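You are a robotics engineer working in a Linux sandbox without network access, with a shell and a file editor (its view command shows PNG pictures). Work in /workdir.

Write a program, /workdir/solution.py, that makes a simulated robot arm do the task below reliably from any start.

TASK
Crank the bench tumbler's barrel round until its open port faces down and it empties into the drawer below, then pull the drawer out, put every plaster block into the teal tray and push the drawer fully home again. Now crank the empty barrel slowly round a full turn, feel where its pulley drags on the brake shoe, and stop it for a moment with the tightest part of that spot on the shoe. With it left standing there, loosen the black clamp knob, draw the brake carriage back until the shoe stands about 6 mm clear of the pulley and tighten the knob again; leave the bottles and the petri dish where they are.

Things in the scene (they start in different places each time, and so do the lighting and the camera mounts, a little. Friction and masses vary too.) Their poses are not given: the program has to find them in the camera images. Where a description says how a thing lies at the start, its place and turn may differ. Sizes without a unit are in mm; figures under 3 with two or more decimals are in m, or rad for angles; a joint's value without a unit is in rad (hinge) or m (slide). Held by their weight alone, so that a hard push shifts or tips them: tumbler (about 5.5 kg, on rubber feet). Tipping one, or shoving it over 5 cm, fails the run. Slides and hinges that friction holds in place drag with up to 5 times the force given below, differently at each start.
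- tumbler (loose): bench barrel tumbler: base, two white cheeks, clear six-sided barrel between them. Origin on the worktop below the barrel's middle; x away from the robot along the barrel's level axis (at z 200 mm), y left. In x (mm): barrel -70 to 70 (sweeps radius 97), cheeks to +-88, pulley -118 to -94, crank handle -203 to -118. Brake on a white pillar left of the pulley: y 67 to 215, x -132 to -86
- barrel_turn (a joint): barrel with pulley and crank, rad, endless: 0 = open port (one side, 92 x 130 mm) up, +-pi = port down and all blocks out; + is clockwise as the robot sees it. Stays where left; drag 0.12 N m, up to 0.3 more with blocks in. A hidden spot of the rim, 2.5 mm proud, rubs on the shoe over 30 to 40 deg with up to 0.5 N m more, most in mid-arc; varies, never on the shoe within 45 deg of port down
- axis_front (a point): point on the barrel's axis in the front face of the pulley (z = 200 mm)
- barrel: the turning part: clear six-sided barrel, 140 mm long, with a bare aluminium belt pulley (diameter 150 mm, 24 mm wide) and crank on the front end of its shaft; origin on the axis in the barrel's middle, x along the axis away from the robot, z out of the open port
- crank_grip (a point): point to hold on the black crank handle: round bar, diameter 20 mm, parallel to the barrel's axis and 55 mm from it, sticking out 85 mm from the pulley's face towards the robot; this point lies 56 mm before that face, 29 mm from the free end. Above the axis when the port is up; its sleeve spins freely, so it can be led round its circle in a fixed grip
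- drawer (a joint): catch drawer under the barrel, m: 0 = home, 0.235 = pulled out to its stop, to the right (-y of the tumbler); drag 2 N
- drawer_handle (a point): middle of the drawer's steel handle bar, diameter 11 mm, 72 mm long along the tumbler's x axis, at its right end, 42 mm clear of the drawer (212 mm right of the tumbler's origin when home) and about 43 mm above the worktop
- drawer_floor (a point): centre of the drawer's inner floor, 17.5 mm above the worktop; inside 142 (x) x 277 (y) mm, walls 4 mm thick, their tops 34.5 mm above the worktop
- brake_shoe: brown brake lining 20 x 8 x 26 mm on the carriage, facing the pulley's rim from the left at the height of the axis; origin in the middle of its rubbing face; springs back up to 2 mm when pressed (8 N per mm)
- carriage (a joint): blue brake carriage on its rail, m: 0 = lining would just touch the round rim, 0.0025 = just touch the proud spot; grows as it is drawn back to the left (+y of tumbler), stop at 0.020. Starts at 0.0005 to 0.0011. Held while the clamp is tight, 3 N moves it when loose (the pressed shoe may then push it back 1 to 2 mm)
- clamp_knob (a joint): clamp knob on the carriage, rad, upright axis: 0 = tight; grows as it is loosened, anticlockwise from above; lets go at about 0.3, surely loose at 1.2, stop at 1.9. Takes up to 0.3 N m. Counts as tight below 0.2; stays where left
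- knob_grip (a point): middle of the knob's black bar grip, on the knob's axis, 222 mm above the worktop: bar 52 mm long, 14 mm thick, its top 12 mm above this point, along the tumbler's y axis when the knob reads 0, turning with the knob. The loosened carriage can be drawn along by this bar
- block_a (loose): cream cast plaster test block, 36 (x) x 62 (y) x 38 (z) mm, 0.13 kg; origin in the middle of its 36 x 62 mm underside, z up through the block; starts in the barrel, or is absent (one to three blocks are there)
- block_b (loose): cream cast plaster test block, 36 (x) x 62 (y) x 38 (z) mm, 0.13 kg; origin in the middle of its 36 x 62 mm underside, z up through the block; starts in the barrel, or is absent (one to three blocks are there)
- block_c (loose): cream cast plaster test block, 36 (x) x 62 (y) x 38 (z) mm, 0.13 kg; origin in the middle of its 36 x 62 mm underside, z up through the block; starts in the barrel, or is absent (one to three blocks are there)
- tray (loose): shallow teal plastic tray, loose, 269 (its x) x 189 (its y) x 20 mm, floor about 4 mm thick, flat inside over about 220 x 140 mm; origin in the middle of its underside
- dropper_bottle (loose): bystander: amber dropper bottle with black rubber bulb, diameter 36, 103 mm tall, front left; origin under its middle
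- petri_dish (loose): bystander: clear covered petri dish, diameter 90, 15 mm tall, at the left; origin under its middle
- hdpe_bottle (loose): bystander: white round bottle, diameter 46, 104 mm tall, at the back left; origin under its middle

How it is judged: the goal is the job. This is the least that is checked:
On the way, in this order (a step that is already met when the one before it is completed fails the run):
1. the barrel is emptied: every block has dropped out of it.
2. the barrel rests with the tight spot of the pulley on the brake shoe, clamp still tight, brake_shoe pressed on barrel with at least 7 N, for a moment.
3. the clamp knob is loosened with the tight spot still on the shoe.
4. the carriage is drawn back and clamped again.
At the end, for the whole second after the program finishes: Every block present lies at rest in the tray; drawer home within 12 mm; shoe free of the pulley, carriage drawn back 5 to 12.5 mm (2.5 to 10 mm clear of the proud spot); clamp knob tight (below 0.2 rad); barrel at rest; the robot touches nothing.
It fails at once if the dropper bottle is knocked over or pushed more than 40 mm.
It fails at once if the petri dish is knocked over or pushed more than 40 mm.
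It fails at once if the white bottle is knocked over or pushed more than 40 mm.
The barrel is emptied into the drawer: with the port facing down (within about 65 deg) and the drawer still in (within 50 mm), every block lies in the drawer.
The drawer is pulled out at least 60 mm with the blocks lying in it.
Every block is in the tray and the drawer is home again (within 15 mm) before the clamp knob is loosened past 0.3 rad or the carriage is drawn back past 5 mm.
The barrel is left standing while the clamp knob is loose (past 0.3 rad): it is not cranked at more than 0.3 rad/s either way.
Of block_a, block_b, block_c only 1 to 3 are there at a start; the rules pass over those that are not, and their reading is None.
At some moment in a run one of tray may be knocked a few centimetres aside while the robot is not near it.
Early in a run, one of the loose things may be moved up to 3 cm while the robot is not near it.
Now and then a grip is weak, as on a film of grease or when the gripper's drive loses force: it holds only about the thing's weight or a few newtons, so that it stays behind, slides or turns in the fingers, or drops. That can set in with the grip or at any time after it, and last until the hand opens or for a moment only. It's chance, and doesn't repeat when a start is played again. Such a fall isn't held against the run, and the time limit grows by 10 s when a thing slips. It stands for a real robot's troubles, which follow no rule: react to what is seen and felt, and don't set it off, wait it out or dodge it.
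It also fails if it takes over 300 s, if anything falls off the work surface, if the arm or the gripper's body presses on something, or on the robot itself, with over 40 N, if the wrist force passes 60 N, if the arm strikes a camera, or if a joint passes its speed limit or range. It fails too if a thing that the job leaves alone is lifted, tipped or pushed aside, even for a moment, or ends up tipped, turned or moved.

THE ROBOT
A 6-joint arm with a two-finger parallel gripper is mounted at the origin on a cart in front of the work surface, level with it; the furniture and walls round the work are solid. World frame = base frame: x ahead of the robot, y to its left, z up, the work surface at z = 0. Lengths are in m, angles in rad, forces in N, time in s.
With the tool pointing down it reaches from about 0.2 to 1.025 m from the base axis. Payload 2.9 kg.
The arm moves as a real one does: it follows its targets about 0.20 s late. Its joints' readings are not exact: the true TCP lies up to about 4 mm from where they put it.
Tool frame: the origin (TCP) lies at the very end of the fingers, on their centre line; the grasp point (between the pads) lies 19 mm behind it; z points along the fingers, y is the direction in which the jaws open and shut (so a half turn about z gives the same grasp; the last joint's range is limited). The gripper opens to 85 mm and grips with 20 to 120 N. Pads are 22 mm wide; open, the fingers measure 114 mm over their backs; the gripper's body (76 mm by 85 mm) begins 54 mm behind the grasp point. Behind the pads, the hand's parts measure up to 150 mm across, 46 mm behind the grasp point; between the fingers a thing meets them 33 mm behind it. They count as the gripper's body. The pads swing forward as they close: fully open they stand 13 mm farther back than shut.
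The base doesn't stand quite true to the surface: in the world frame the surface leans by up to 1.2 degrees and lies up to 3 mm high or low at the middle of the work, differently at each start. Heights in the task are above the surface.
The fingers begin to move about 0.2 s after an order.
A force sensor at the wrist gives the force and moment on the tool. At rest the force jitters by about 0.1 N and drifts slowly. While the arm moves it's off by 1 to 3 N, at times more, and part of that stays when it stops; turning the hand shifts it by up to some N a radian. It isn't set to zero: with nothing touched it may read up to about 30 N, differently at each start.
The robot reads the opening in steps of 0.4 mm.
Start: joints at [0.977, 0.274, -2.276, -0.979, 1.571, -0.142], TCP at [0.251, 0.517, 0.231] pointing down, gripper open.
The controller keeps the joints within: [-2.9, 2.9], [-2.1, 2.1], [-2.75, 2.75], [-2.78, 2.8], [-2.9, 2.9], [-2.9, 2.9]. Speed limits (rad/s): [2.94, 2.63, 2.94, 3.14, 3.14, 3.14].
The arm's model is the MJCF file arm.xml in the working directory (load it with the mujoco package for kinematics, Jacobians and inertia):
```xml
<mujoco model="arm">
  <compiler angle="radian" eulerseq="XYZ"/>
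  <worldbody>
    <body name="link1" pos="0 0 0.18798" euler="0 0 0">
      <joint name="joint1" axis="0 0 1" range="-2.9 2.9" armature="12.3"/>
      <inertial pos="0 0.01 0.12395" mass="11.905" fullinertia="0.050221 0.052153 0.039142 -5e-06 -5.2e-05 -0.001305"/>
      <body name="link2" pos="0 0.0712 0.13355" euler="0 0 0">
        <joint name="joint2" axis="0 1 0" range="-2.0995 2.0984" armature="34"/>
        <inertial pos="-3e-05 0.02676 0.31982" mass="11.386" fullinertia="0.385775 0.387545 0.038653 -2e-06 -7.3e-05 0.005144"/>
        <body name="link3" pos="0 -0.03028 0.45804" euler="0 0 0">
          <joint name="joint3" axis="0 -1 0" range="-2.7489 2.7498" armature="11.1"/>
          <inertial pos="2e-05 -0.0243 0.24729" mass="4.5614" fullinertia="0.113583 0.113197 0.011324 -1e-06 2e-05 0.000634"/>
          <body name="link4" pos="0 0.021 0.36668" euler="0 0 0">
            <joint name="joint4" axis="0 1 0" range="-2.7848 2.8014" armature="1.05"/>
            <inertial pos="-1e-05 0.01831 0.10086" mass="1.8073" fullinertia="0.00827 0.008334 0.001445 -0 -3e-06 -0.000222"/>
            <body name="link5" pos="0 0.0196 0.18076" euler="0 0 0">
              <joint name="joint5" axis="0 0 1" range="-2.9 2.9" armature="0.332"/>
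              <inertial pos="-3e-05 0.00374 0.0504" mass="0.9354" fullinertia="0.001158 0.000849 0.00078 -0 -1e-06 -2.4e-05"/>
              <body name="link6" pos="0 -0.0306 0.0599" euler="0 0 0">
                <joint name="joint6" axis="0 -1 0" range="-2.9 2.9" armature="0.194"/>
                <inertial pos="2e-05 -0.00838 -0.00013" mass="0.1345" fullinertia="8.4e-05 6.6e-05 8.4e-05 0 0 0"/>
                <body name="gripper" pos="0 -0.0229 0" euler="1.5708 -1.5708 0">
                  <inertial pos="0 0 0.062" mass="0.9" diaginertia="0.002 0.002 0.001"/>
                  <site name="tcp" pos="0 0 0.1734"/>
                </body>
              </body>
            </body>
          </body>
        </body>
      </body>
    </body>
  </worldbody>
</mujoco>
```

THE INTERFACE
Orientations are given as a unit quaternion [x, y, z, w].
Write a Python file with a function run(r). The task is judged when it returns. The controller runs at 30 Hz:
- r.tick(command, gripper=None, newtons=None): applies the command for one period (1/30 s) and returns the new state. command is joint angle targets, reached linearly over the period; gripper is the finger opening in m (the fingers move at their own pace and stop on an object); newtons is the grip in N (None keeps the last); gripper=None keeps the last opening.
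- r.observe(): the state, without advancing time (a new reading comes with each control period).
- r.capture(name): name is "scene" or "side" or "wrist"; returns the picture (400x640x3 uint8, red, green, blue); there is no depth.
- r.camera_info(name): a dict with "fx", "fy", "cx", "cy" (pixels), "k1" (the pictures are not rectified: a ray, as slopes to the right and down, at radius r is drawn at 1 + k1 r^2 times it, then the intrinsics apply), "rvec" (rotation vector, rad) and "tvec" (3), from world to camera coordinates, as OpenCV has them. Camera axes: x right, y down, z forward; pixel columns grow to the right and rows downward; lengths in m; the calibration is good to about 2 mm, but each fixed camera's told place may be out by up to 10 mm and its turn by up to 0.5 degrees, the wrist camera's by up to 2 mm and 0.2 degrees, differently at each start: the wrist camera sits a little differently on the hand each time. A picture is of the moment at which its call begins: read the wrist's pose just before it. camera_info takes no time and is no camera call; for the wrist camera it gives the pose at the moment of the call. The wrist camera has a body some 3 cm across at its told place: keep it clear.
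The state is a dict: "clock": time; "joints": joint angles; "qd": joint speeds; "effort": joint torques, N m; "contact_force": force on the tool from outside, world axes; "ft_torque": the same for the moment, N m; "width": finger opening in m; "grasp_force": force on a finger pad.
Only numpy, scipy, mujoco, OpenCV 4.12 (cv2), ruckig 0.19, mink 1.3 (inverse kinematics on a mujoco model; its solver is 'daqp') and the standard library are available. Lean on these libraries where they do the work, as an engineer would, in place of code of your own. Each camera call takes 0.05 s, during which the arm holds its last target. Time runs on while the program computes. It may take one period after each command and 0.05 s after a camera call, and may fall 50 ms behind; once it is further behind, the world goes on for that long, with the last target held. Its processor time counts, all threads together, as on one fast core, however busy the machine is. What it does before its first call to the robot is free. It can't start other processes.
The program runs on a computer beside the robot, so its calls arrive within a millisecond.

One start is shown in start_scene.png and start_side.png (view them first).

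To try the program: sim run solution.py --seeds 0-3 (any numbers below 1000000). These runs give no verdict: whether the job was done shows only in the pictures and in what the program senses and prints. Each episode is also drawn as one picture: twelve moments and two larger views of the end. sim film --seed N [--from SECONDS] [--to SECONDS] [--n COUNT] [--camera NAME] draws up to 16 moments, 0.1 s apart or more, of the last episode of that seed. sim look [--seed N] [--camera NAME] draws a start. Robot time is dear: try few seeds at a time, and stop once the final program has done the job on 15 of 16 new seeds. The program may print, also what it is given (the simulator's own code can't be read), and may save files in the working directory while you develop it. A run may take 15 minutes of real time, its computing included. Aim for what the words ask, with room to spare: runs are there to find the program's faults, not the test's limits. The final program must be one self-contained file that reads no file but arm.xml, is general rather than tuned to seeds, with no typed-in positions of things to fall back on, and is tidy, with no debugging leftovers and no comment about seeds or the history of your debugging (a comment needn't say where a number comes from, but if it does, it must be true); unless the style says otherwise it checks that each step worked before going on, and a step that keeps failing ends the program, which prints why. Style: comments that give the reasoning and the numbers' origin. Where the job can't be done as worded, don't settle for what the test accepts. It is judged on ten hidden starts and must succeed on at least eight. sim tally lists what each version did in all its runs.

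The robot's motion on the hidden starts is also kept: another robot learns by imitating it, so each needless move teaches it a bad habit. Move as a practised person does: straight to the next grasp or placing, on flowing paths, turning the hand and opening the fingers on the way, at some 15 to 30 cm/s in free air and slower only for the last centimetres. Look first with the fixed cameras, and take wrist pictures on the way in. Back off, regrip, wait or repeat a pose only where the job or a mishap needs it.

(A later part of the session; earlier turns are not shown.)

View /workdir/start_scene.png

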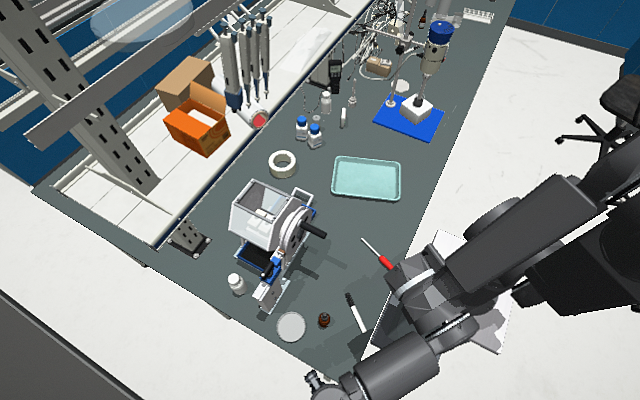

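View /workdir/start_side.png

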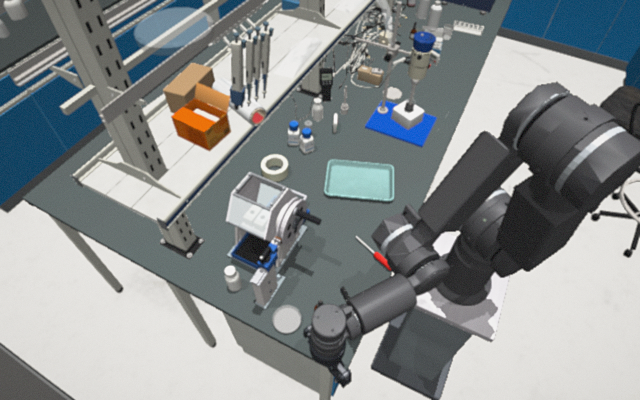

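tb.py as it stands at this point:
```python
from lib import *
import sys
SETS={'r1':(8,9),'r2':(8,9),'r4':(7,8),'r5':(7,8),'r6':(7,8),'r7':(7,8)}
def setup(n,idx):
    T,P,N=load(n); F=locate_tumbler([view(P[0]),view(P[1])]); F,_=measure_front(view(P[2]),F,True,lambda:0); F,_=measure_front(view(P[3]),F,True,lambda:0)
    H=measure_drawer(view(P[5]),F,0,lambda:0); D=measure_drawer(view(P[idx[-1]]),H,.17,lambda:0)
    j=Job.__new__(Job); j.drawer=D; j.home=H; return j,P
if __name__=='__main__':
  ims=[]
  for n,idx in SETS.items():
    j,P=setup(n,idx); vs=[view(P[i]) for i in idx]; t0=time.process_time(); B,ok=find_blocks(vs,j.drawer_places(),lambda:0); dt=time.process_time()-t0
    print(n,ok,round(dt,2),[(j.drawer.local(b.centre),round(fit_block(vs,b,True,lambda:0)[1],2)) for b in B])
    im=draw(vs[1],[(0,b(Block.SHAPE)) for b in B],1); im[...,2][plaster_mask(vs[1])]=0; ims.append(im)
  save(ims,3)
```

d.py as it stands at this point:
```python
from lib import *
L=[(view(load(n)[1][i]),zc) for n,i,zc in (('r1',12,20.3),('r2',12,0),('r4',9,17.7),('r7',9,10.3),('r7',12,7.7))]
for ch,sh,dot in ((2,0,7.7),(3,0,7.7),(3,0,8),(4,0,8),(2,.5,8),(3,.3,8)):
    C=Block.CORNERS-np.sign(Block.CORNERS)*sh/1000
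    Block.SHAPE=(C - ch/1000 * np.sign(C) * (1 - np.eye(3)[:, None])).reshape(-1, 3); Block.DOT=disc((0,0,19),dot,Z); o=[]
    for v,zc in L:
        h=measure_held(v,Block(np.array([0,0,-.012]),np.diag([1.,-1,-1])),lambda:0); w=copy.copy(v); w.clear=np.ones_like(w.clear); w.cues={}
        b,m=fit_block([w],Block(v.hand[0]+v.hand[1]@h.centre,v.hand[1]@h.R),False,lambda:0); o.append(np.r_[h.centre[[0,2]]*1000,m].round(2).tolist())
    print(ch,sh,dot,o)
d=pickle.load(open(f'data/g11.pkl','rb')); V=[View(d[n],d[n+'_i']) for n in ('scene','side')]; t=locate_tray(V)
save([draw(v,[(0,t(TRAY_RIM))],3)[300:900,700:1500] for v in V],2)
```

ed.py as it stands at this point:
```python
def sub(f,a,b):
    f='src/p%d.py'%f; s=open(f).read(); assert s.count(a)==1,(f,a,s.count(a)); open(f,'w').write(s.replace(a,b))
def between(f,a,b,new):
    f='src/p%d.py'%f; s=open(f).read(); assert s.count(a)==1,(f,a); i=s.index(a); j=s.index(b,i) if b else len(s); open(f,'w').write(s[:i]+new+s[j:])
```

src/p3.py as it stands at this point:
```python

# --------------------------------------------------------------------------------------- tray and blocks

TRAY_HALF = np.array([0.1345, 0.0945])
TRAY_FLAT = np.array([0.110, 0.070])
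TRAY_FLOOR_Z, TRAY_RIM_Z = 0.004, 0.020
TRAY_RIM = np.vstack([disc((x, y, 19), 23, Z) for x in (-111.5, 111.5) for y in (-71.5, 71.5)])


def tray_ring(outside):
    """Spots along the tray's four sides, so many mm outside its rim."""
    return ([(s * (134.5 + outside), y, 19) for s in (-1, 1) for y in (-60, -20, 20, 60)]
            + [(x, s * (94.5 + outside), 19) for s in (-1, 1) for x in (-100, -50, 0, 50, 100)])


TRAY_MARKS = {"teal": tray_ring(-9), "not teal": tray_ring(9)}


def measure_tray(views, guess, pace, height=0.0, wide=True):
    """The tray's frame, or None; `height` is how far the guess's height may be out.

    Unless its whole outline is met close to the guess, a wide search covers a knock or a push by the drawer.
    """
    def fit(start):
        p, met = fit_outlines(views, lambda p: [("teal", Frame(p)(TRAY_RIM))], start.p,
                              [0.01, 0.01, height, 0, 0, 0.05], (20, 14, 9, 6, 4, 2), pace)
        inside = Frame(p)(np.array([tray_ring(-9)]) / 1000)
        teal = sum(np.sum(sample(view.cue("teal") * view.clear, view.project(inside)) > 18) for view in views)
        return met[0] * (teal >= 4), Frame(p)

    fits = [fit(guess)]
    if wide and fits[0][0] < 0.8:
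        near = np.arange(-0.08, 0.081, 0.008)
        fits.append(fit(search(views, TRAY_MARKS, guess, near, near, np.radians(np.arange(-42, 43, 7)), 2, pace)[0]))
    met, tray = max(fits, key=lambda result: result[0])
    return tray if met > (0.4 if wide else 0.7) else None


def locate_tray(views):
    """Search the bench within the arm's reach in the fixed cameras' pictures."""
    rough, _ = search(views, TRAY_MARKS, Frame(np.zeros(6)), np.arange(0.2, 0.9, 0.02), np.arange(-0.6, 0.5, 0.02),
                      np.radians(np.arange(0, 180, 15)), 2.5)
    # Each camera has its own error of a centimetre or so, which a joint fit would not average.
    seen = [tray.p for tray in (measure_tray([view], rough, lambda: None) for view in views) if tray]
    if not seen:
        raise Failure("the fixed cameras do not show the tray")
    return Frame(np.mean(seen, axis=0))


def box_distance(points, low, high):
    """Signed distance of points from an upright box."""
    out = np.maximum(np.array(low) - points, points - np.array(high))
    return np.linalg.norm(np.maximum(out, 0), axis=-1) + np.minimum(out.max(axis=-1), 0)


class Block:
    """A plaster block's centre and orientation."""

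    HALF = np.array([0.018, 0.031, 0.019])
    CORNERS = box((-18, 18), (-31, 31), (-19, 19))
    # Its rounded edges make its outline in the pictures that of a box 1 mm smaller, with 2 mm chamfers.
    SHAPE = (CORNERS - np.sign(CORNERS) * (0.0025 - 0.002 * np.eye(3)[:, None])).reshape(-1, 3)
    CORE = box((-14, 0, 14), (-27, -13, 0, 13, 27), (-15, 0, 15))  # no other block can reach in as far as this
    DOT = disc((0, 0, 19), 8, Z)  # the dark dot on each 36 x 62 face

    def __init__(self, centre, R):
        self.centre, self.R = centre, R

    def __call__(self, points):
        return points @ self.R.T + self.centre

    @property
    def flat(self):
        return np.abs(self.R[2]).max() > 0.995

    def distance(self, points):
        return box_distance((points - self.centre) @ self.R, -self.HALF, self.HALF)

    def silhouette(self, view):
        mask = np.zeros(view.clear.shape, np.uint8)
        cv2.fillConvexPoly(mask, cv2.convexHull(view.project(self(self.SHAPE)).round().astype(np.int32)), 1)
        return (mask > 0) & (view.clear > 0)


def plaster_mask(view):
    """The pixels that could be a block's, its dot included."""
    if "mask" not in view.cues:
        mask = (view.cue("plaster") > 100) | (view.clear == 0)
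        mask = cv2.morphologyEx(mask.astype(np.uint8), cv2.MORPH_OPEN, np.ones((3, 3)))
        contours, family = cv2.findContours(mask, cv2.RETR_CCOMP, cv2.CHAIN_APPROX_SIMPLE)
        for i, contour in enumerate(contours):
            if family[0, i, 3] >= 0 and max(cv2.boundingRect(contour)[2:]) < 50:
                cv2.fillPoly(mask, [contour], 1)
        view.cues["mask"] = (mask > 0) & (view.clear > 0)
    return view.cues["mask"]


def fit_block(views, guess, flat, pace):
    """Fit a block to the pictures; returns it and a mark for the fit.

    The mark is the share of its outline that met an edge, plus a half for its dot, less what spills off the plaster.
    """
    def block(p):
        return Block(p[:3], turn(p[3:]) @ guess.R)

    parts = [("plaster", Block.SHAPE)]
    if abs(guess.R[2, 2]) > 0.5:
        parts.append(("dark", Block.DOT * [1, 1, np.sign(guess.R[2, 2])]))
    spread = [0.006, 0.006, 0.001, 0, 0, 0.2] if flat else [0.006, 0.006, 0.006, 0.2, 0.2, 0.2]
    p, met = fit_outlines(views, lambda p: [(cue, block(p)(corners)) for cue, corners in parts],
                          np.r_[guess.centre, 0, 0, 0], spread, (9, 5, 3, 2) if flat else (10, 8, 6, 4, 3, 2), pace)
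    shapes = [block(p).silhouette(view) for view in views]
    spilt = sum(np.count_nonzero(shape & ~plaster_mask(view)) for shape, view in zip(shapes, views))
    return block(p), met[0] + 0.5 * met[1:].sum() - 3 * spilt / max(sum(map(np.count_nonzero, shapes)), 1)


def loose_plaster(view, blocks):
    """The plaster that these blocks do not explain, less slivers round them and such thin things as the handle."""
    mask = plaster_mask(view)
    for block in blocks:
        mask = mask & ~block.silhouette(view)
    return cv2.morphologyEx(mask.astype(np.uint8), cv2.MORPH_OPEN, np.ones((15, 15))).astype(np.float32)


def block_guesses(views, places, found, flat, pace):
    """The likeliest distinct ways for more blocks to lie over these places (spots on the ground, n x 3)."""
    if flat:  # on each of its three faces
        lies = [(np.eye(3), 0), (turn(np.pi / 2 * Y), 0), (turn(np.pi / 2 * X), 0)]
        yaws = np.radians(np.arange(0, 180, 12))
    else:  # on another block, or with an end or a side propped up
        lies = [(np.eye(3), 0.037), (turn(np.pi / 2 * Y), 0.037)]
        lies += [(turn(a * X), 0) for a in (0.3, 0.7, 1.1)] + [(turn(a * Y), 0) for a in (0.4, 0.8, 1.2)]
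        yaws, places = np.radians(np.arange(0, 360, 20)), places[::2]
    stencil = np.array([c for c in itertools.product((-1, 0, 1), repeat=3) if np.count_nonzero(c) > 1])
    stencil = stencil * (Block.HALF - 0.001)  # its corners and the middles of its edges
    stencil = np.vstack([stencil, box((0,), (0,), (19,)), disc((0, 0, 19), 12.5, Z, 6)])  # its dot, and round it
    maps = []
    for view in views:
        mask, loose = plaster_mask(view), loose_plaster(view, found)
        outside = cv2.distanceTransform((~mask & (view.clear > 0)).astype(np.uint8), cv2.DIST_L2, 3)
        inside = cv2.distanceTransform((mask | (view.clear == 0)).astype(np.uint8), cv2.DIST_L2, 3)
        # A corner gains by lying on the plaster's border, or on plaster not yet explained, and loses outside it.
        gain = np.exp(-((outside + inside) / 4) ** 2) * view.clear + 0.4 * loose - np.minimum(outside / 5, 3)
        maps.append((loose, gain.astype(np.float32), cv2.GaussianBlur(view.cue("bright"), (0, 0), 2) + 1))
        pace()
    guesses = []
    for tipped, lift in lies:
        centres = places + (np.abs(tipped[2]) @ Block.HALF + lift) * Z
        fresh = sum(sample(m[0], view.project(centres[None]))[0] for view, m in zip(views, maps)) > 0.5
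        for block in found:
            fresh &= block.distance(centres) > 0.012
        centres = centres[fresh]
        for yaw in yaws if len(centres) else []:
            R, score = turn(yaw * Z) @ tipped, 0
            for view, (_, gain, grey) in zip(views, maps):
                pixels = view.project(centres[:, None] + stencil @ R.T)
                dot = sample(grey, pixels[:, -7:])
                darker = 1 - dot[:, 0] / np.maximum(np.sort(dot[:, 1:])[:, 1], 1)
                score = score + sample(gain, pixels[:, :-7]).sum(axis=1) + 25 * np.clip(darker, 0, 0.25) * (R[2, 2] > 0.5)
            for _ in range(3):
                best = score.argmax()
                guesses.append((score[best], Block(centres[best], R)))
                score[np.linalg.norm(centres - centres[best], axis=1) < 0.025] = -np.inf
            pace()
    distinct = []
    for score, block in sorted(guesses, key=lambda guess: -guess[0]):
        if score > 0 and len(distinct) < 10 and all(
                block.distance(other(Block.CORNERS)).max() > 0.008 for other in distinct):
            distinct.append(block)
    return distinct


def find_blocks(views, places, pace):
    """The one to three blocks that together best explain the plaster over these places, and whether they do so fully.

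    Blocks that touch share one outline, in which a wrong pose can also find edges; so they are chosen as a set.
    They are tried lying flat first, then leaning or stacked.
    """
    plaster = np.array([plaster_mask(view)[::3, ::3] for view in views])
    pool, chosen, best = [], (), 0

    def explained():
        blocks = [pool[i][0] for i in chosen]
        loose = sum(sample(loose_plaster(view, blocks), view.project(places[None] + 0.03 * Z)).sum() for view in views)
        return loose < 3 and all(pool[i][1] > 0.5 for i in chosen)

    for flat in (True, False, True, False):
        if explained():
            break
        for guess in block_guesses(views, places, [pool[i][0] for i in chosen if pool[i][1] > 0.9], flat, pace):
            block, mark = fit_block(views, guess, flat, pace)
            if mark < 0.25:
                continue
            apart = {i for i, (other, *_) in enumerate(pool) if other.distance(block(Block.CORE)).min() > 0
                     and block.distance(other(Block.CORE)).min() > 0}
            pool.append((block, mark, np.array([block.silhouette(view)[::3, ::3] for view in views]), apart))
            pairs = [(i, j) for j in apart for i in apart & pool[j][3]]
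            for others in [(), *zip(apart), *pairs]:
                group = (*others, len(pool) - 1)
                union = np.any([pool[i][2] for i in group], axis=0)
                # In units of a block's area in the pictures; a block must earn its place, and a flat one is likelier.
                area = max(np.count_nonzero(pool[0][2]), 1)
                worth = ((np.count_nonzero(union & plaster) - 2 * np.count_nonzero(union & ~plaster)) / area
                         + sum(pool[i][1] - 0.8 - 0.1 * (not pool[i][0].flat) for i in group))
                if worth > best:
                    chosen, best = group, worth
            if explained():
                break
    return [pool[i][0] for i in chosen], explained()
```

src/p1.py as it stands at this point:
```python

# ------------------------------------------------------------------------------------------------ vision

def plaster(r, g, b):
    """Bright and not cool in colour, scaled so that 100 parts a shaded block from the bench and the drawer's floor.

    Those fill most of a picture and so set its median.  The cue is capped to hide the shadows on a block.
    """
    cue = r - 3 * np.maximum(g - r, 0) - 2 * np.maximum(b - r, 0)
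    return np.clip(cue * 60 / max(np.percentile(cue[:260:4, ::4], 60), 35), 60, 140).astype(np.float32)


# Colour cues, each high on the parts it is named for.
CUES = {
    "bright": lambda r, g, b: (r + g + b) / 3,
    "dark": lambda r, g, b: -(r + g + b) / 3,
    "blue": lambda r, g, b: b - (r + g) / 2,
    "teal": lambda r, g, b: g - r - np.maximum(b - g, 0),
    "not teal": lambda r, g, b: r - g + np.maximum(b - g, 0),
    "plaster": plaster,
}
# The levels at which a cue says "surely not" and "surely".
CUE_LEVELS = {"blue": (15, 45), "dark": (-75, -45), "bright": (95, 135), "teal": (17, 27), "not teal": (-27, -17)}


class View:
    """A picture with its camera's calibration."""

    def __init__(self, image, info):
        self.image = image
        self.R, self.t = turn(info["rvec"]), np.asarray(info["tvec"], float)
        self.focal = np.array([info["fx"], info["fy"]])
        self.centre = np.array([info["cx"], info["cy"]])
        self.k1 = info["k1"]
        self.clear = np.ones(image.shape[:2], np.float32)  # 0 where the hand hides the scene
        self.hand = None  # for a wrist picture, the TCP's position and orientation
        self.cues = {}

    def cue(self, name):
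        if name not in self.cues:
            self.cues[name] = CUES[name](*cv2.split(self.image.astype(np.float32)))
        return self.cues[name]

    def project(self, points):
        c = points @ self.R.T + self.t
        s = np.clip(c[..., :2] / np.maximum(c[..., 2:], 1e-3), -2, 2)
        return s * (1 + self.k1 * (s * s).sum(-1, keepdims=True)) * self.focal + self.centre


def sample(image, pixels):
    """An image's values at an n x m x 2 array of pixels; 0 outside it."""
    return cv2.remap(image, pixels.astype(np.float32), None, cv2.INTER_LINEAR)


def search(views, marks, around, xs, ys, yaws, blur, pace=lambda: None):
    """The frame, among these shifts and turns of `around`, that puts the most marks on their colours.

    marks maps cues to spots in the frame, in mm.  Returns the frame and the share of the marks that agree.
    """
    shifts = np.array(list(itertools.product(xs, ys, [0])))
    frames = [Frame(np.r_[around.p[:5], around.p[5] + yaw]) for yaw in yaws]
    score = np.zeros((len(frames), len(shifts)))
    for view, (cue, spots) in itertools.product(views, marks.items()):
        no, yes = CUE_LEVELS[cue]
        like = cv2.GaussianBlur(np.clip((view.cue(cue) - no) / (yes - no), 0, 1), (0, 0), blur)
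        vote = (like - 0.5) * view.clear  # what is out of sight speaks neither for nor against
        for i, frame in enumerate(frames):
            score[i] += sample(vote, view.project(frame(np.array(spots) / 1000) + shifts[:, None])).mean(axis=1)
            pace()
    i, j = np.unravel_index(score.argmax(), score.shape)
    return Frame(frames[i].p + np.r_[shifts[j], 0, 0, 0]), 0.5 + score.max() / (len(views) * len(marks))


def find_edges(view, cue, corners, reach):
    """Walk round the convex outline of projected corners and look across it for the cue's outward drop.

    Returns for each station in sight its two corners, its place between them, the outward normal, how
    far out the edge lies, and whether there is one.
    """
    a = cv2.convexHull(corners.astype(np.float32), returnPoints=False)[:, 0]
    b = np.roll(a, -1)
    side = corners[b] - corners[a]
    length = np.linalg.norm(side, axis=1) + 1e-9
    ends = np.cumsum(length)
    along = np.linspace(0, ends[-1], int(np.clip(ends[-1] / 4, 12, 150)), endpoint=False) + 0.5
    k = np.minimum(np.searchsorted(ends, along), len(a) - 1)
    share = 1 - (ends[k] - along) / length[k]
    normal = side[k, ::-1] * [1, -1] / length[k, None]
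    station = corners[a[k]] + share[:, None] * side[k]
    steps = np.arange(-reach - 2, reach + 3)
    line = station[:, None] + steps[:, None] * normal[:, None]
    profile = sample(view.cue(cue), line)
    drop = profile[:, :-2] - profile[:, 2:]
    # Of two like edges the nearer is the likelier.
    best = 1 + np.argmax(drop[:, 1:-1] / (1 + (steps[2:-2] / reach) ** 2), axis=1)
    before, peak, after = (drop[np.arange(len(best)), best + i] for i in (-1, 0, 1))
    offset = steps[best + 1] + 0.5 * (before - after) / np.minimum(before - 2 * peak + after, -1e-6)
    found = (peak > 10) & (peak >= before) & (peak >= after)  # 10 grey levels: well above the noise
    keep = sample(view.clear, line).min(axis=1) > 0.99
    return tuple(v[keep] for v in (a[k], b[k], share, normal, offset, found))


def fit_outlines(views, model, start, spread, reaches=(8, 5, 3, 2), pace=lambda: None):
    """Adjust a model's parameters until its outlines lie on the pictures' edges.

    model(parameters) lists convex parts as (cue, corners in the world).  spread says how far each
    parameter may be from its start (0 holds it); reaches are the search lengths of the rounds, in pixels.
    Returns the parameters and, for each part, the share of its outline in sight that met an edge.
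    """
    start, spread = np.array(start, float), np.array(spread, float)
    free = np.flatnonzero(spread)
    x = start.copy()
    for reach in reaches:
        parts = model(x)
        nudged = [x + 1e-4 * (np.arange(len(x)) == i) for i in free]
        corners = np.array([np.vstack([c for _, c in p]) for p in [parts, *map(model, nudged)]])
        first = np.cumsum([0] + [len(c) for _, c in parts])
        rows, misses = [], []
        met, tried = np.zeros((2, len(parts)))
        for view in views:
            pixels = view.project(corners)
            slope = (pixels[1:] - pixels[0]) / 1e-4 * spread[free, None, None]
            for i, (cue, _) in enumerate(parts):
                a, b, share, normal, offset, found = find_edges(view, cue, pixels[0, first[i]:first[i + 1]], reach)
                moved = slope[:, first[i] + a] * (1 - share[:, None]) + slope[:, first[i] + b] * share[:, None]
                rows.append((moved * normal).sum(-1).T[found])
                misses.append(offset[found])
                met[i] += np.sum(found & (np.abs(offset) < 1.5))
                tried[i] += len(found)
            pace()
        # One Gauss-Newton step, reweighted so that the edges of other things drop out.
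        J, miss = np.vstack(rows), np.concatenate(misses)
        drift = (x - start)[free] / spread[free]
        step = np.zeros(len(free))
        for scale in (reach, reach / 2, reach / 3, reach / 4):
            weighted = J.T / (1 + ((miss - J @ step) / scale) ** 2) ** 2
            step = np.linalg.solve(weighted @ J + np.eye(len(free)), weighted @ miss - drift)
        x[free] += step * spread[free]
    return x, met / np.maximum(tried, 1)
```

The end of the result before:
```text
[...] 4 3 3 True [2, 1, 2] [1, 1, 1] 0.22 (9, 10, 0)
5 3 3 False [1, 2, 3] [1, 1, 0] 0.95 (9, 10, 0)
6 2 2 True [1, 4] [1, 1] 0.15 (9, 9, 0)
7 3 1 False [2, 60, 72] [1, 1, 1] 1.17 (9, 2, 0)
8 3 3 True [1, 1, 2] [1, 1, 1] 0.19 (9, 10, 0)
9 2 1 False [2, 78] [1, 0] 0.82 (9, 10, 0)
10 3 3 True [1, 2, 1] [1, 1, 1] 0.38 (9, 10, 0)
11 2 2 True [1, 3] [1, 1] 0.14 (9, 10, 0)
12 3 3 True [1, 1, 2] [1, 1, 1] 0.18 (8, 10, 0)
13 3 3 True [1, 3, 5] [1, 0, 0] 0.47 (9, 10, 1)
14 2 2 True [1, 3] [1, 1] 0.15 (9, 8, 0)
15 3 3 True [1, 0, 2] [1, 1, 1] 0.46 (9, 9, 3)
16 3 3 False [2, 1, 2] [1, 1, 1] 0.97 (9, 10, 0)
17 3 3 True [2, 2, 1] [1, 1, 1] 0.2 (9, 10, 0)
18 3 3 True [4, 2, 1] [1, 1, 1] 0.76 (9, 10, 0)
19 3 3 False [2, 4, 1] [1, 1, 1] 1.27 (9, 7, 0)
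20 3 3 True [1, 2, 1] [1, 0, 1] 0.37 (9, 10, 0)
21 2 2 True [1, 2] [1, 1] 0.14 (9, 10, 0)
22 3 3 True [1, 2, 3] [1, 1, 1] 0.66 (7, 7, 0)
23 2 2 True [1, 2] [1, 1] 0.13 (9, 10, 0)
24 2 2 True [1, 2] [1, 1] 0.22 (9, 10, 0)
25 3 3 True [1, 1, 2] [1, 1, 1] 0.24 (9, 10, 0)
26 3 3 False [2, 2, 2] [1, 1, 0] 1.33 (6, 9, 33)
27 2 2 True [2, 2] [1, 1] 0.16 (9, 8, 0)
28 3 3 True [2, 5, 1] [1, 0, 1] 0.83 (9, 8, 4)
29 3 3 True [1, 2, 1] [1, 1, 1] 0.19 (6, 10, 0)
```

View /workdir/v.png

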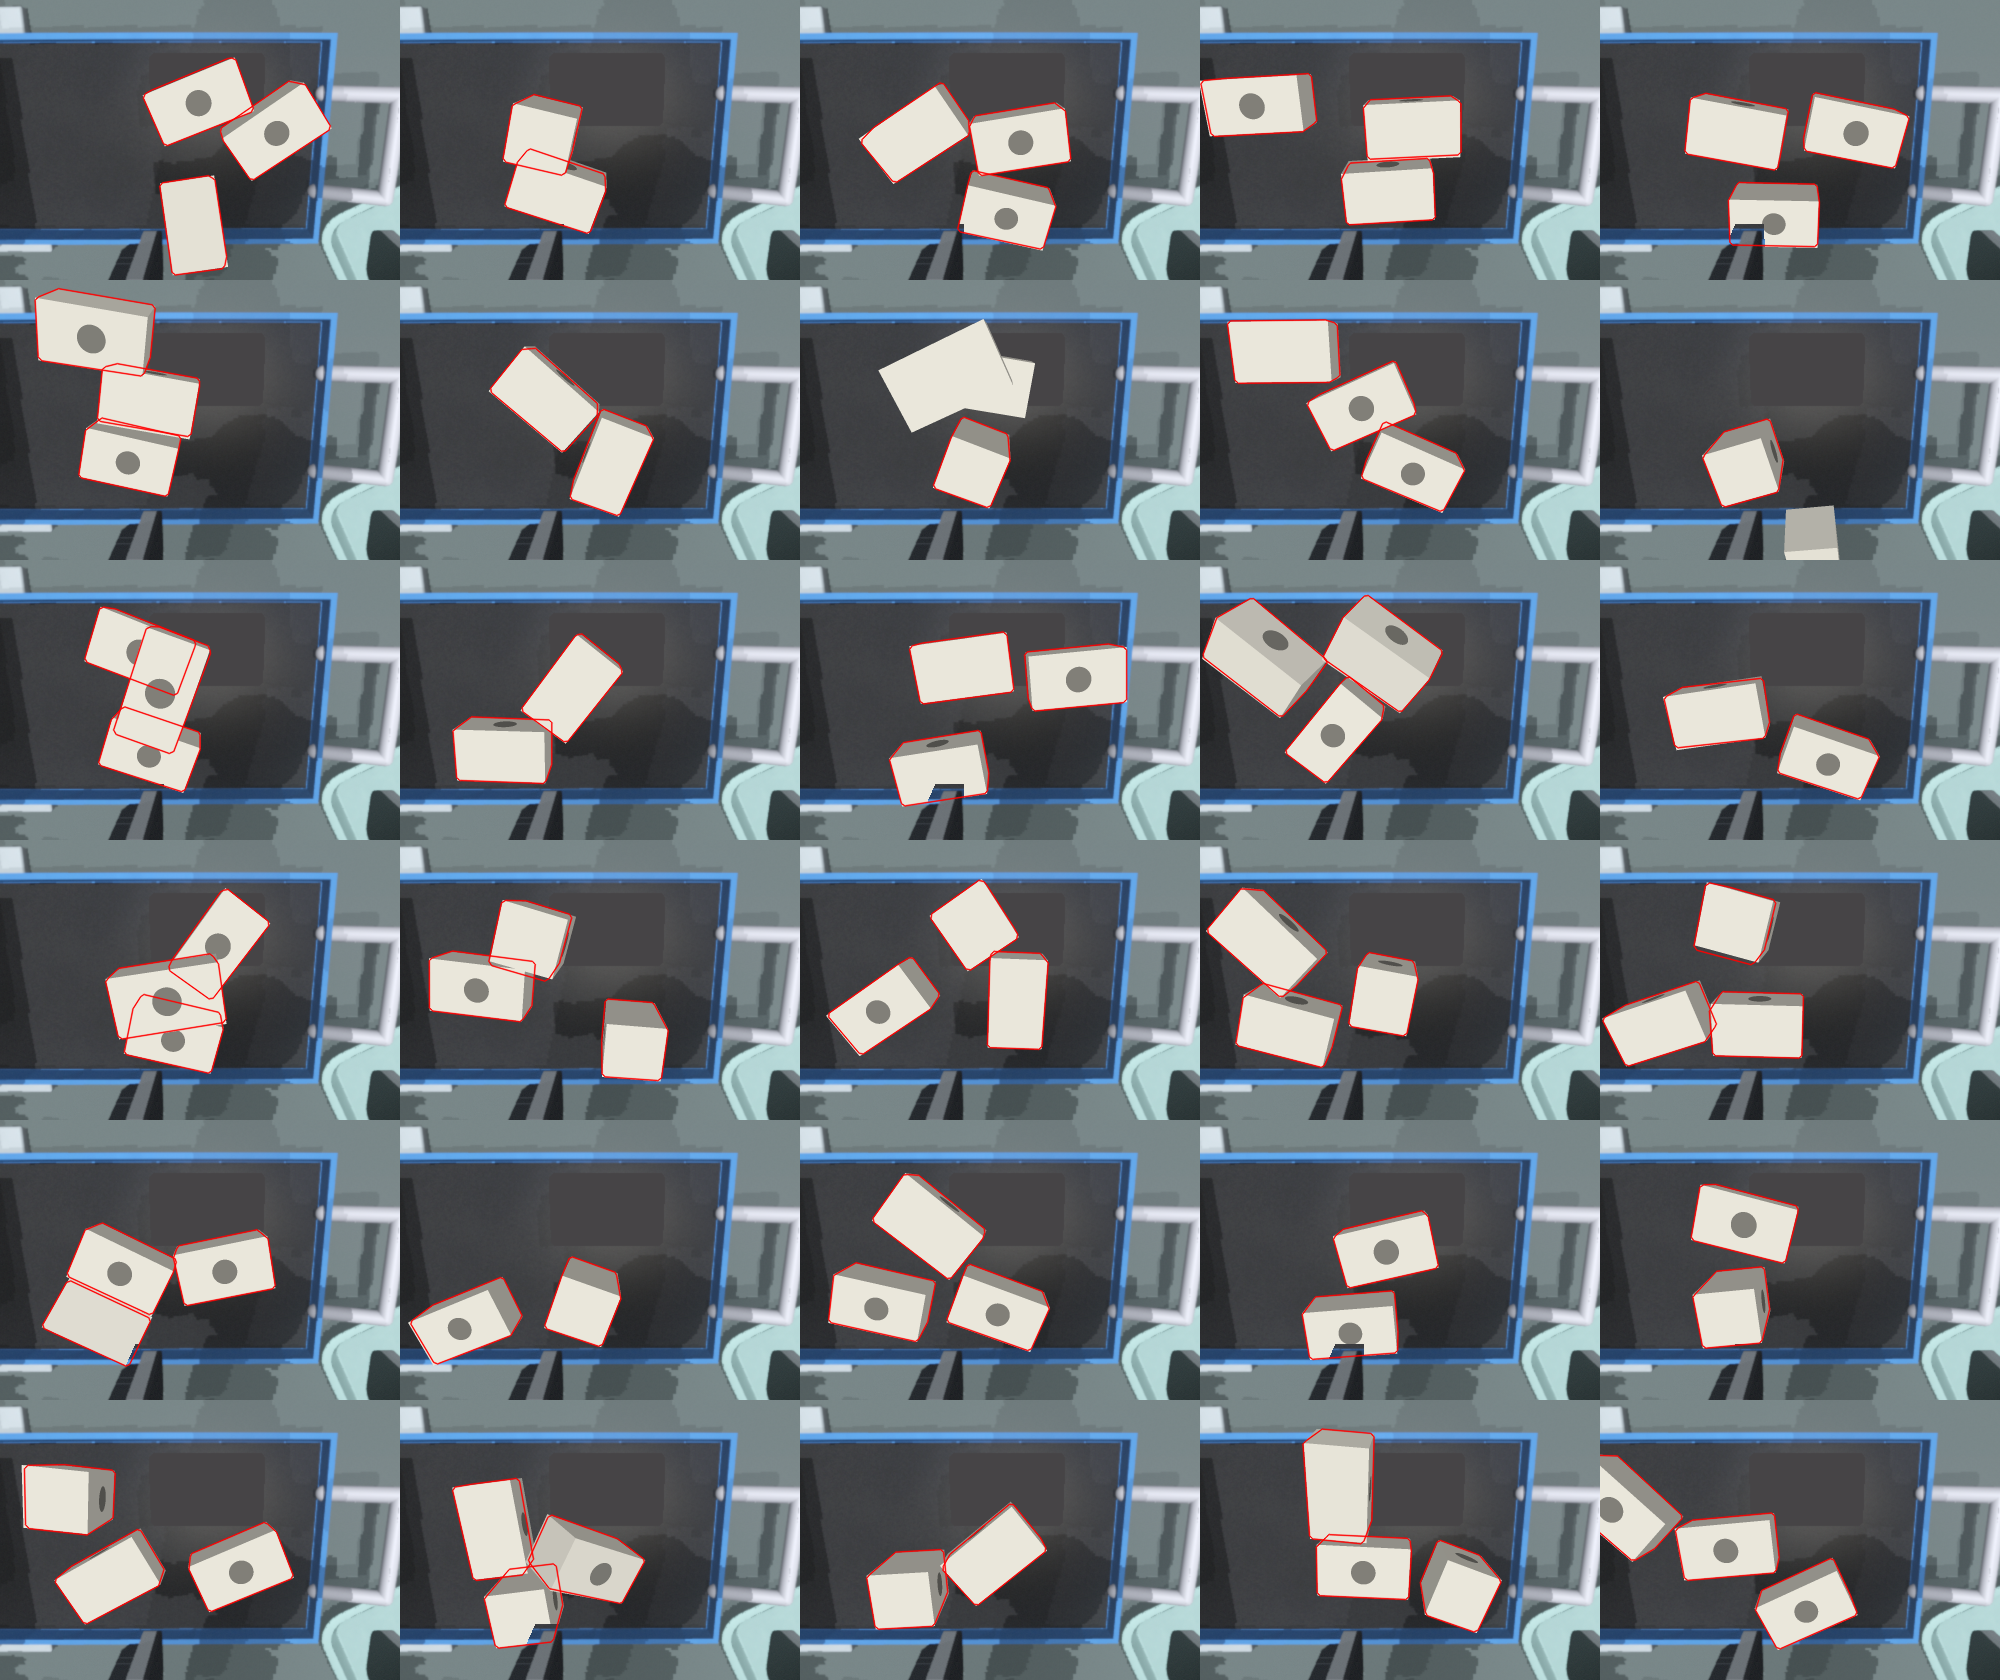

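```bash
cd /workdir && cat > d.py <<'E'
from tb import *
j,P=setup('r5',(7,8)); vs=[view(P[i]) for i in (7,8)]
G=block_guesses(vs,j.drawer_places(),[],True,lambda:0)
for g in G:
    b,m=fit_block(vs,g,True,lambda:0); print(j.drawer.local(g.centre),g.R[2],round(heading_of(g.R),2),j.drawer.local(b.centre),round(m,2),[round(fit_block([v],g,True,lambda:0)[1],2) for v in vs])
g=Block(j.drawer([-.041,-.0476,.0365]),j.drawer.R); b,m=fit_block(vs,g,True,lambda:0); print(m,j.drawer.local(b.centre))
ims=[]
for v in vs:
    ims.append(draw(v,[(0,b(Block.SHAPE)),(0,b(Block.DOT))],3)[150:950,200:1100]); w=copy.copy(v); w.image=np.dstack([plaster_mask(v)*200,v.cue('plaster')*1.5,v.clear*100]).astype(np.uint8); ims.append(draw(w,[(0,b(Block.SHAPE))],3,(255,255,255))[150:950,200:1100])
save(ims,2)
E
python3 d.py
```

View /workdir/v.png

```text
[ 0.     -0.0448  0.0365] [0. 0. 1.] 1.26 [ 0.0008 -0.045   0.0361] 0.36 [np.float64(0.51), np.float64(0.47)]
[ 0.     -0.0448  0.0365] [0. 0. 1.] 0.0 [ 0.0005 -0.0442  0.0356] 0.93 [np.float64(0.97), np.float64(1.16)]
[-0.02   -0.0448  0.0365] [0. 0. 1.] 2.09 [-0.0194 -0.0459  0.0365] 0.12 [np.float64(0.1), np.float64(0.18)]
[ 0.02   -0.0448  0.0365] [0. 0. 1.] 1.05 [ 0.0171 -0.0429  0.0366] 0.09 [np.float64(0.08), np.float64(0.09)]
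[ 0.005  -0.0398  0.0365] [0. 0. 1.] 1.47 [ 0.0022 -0.0374  0.0365] -0.01 [np.float64(0.01), np.float64(0.01)]
[ 0.04   -0.0498  0.0365] [0. 0. 1.] 0.0 [ 0.0415 -0.049   0.0363] 1.11 [np.float64(1.01), np.float64(1.22)]
[ 0.     -0.0498  0.0365] [0. 0. 1.] 1.88 [ 0.0009 -0.0449  0.0359] 0.42 [np.float64(0.5), np.float64(0.48)]
[ 0.     -0.0398  0.0365] [0. 0. 1.] 1.68 [ 0.0008 -0.045   0.0361] 0.37 [np.float64(0.56), np.float64(0.51)]
[-0.02   -0.0448  0.0365] [0. 0. 1.] 1.05 [-0.0202 -0.0447  0.0367] 0.13 [np.float64(0.04), np.float64(0.11)]
[ 0.025  -0.0398  0.0365] [0. 0. 1.] 1.26 [ 0.0263 -0.0384  0.0365] 0.11 [np.float64(0.14), np.float64(0.13)]
0.8861345787925965 [-0.0407 -0.0476  0.0365]
```

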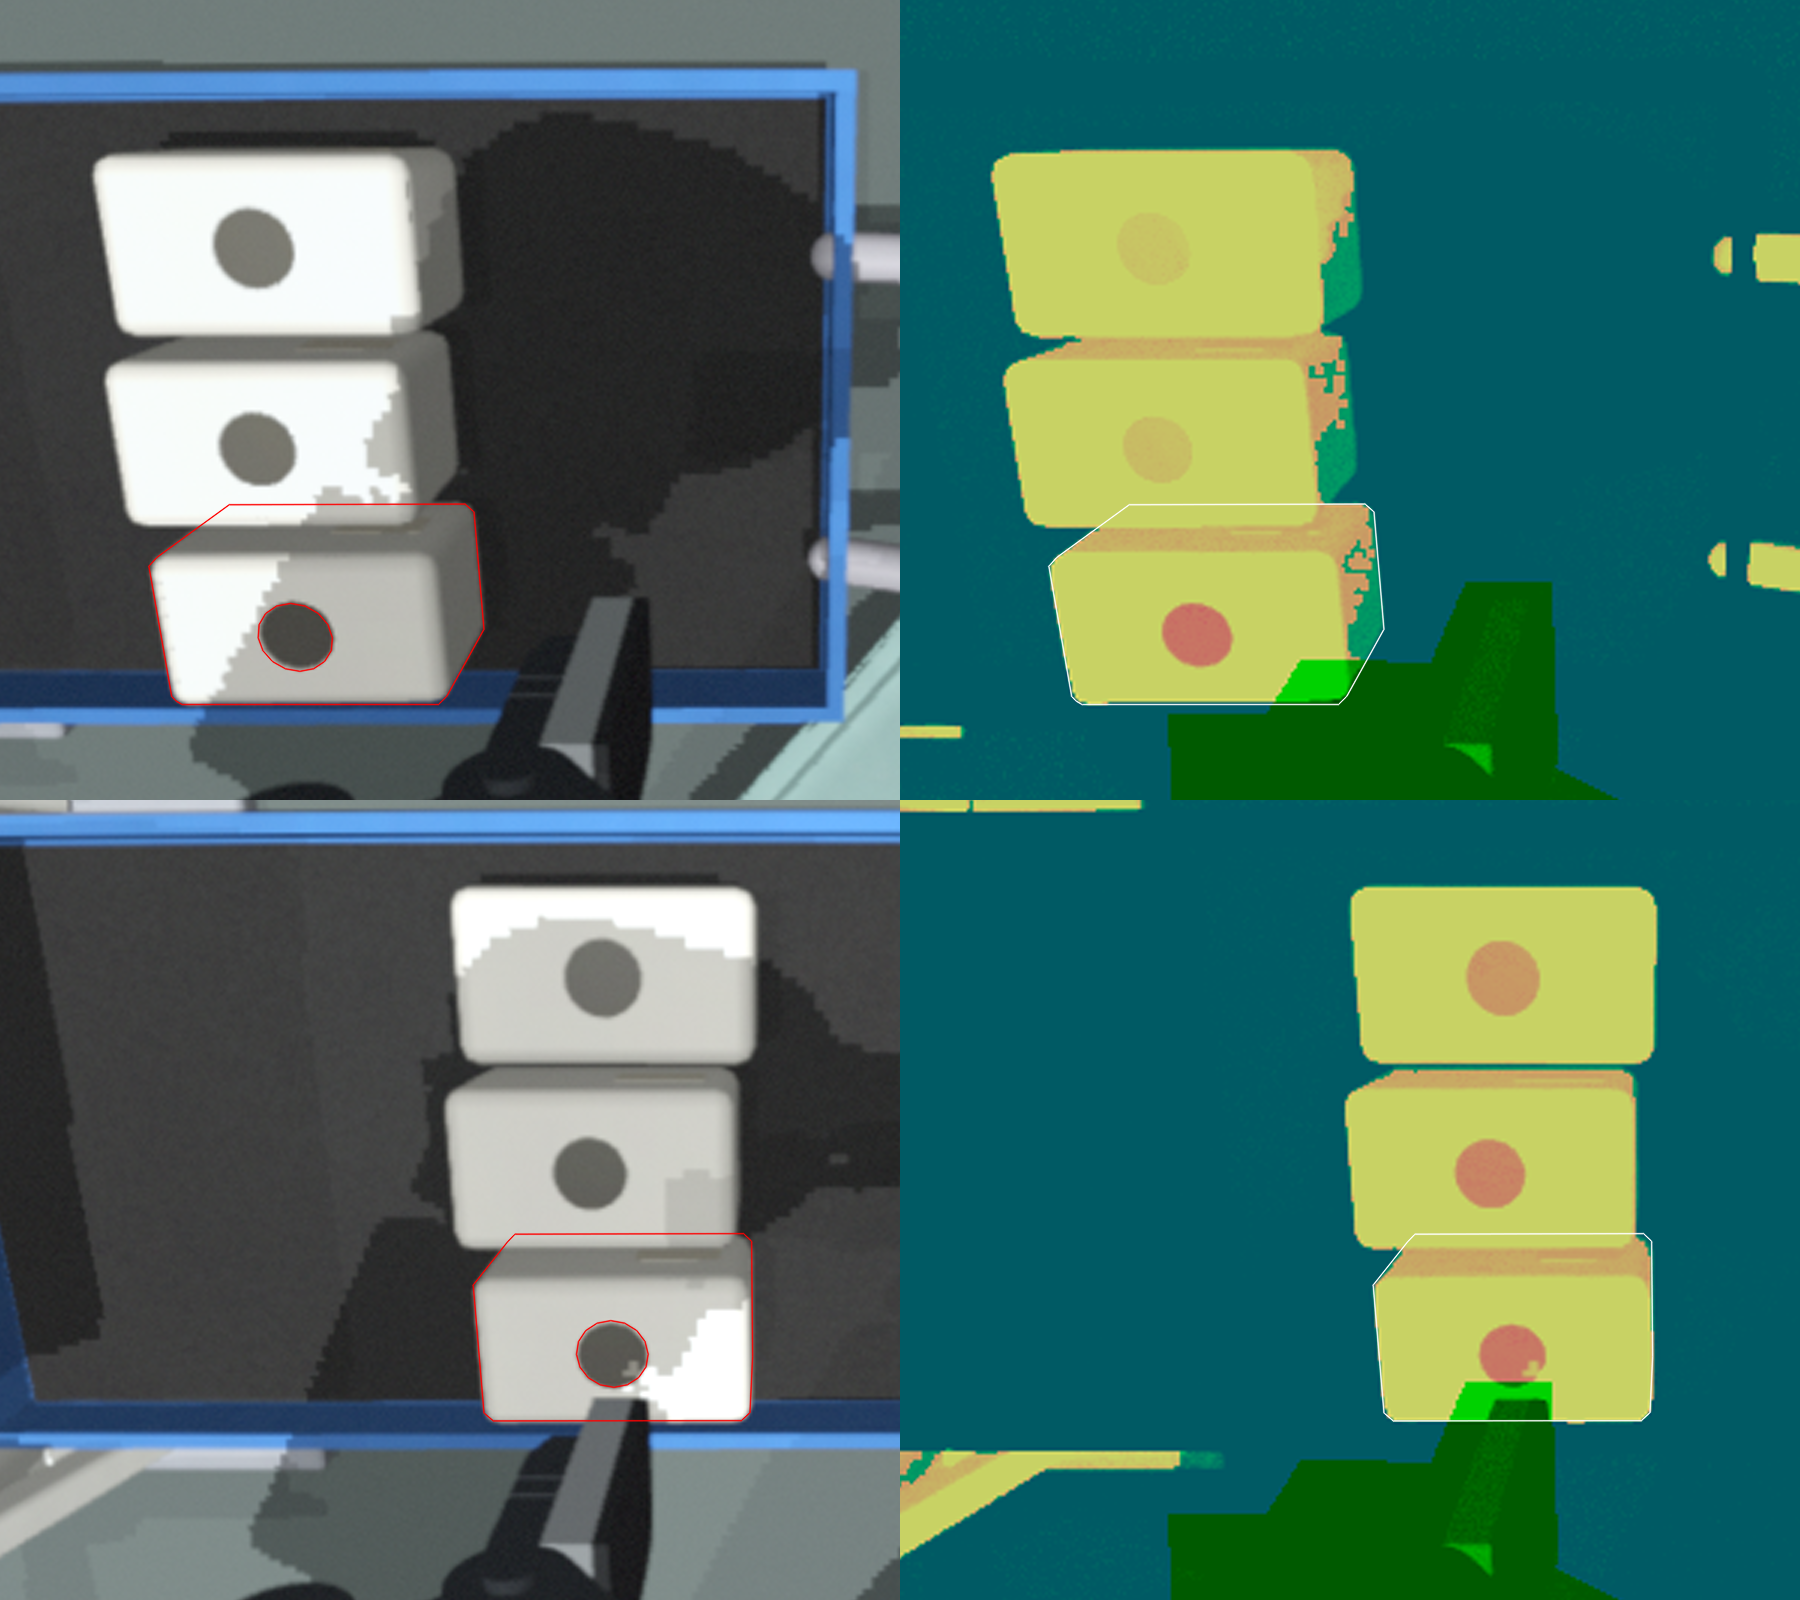

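```bash
cd /workdir && python3 - <<'E'
from ed import *
sub(3,'view.cue("plaster") > 100','view.cue("plaster") > 88')
sub(1,'scaled so that 100 parts','scaled so that about 90 parts')
sub(3,'''    for flat in (True, False, True, False):
        if explained():
            break
        for guess in block_guesses(views, places, [pool[i][0] for i in chosen if pool[i][1] > 0.9], flat, pace):
''','''    tried = set()
    while not explained():
        sure = tuple(i for i in chosen if pool[i][1] > 0.75)
        flat = (sure, True) not in tried  # with each block that is sure, the search for the others starts afresh
        if (sure, flat) in tried or len(tried) == 6:
            break
        tried.add((sure, flat))
        for guess in block_guesses(views, places, [pool[i][0] for i in sure], flat, pace):
''')
sub(3,'len(distinct) < 10 and','len(distinct) < (6 if flat else 10) and')
sub(3,'pool[i][1] > 0.5 for i in chosen)','pool[i][1] > 0.6 for i in chosen)')
E
python3 tb.py; cp v.png v2.png; python3 syn.py | sort -n | awk '{printf "%s; ", $0} NR%2==0{print ""}'
```

View /workdir/v2.png

```text
r1 True 0.09 [(array([ 0.0008, -0.0465,  0.036 ]), np.float64(1.21))]
r2 True 0.09 [(array([ 0.0405, -0.063 ,  0.0376]), np.float64(1.03))]
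r4 False 0.24 [(array([ 0.0396, -0.0835,  0.0365]), np.float64(1.07))]
r5 True 0.29 [(array([ 0.0415, -0.049 ,  0.0363]), np.float64(1.17)), (array([ 0.0005, -0.0442,  0.0358]), np.float64(1.08)), (array([-0.0409, -0.0476,  0.0363]), np.float64(0.83))]
r6 True 0.14 [(array([ 0.0432, -0.0455,  0.0373]), np.float64(1.11)), (array([ 0.0018, -0.0458,  0.0365]), np.float64(1.1))]
r7 True 0.16 [(array([ 0.0001, -0.0444,  0.0363]), np.float64(1.12)), (array([-0.0405, -0.068 ,  0.0364]), np.float64(0.95))]
0 3 3 True [1, 5, 1] [1, 0, 1] 0.48 (9, 8, 3); 1 2 2 False [2, 2] [1, 1] 0.43 (9, 10, 0); 
2 3 3 False [1, 2, 1] [1, 1, 1] 1.02 (7, 8, 0); 3 3 2 False [33, 1, 47] [1, 1, 1] 0.67 (7, -8, 20); 
4 3 3 True [2, 1, 2] [1, 1, 1] 0.33 (9, 10, 0); 5 3 3 False [1, 2, 3] [1, 1, 0] 1.01 (9, 10, 0); 
6 2 2 True [1, 4] [1, 1] 0.17 (9, 9, 0); 7 3 3 False [2, 2, 2] [1, 1, 1] 0.67 (9, 10, 0); 
8 3 3 True [1, 1, 2] [1, 1, 1] 0.2 (9, 10, 0); 9 2 1 False [2, 78] [1, 0] 0.42 (9, 10, 0); 
10 3 3 True [1, 2, 1] [1, 1, 1] 0.52 (9, 10, 0); 11 2 2 True [1, 3] [1, 1] 0.27 (9, 10, 0); 
12 3 3 True [1, 1, 2] [1, 1, 1] 0.22 (8, 10, 0); 13 3 3 True [1, 3, 5] [1, 0, 0] 0.68 (9, 10, 1); 
14 2 2 True [1, 3] [1, 1] 0.15 (9, 8, 0); 15 3 3 True [1, 0, 2] [1, 1, 1] 0.41 (9, 9, 3); 
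16 3 3 False [2, 1, 2] [1, 1, 1] 0.73 (9, 10, 0); 17 3 3 True [2, 2, 1] [1, 1, 1] 0.21 (9, 10, 0); 
18 3 3 True [4, 2, 1] [1, 1, 1] 0.76 (9, 10, 0); 19 3 3 False [2, 4, 1] [1, 1, 1] 0.67 (9, 7, 0); 
20 3 3 False [1, 2, 1] [1, 0, 1] 0.65 (9, 10, 0); 21 2 2 True [1, 2] [1, 1] 0.16 (9, 10, 0); 
22 3 3 True [1, 2, 3] [1, 1, 1] 0.38 (7, 7, 0); 23 2 2 True [1, 2] [1, 1] 0.18 (9, 10, 0); 
24 2 2 True [1, 2] [1, 1] 0.28 (9, 10, 0); 25 3 3 True [1, 1, 2] [1, 1, 1] 0.21 (9, 10, 0); 
26 3 3 False [2, 2, 2] [1, 1, 0] 1.23 (6, 9, 33); 27 2 2 False [2, 2] [1, 1] 0.54 (9, 8, 0); 
28 3 3 True [1, 2, 1] [1, 0, 1] 0.86 (9, 10, 0); 29 3 3 True [1, 2, 1] [1, 1, 1] 0.26 (6, 10, 0);
```

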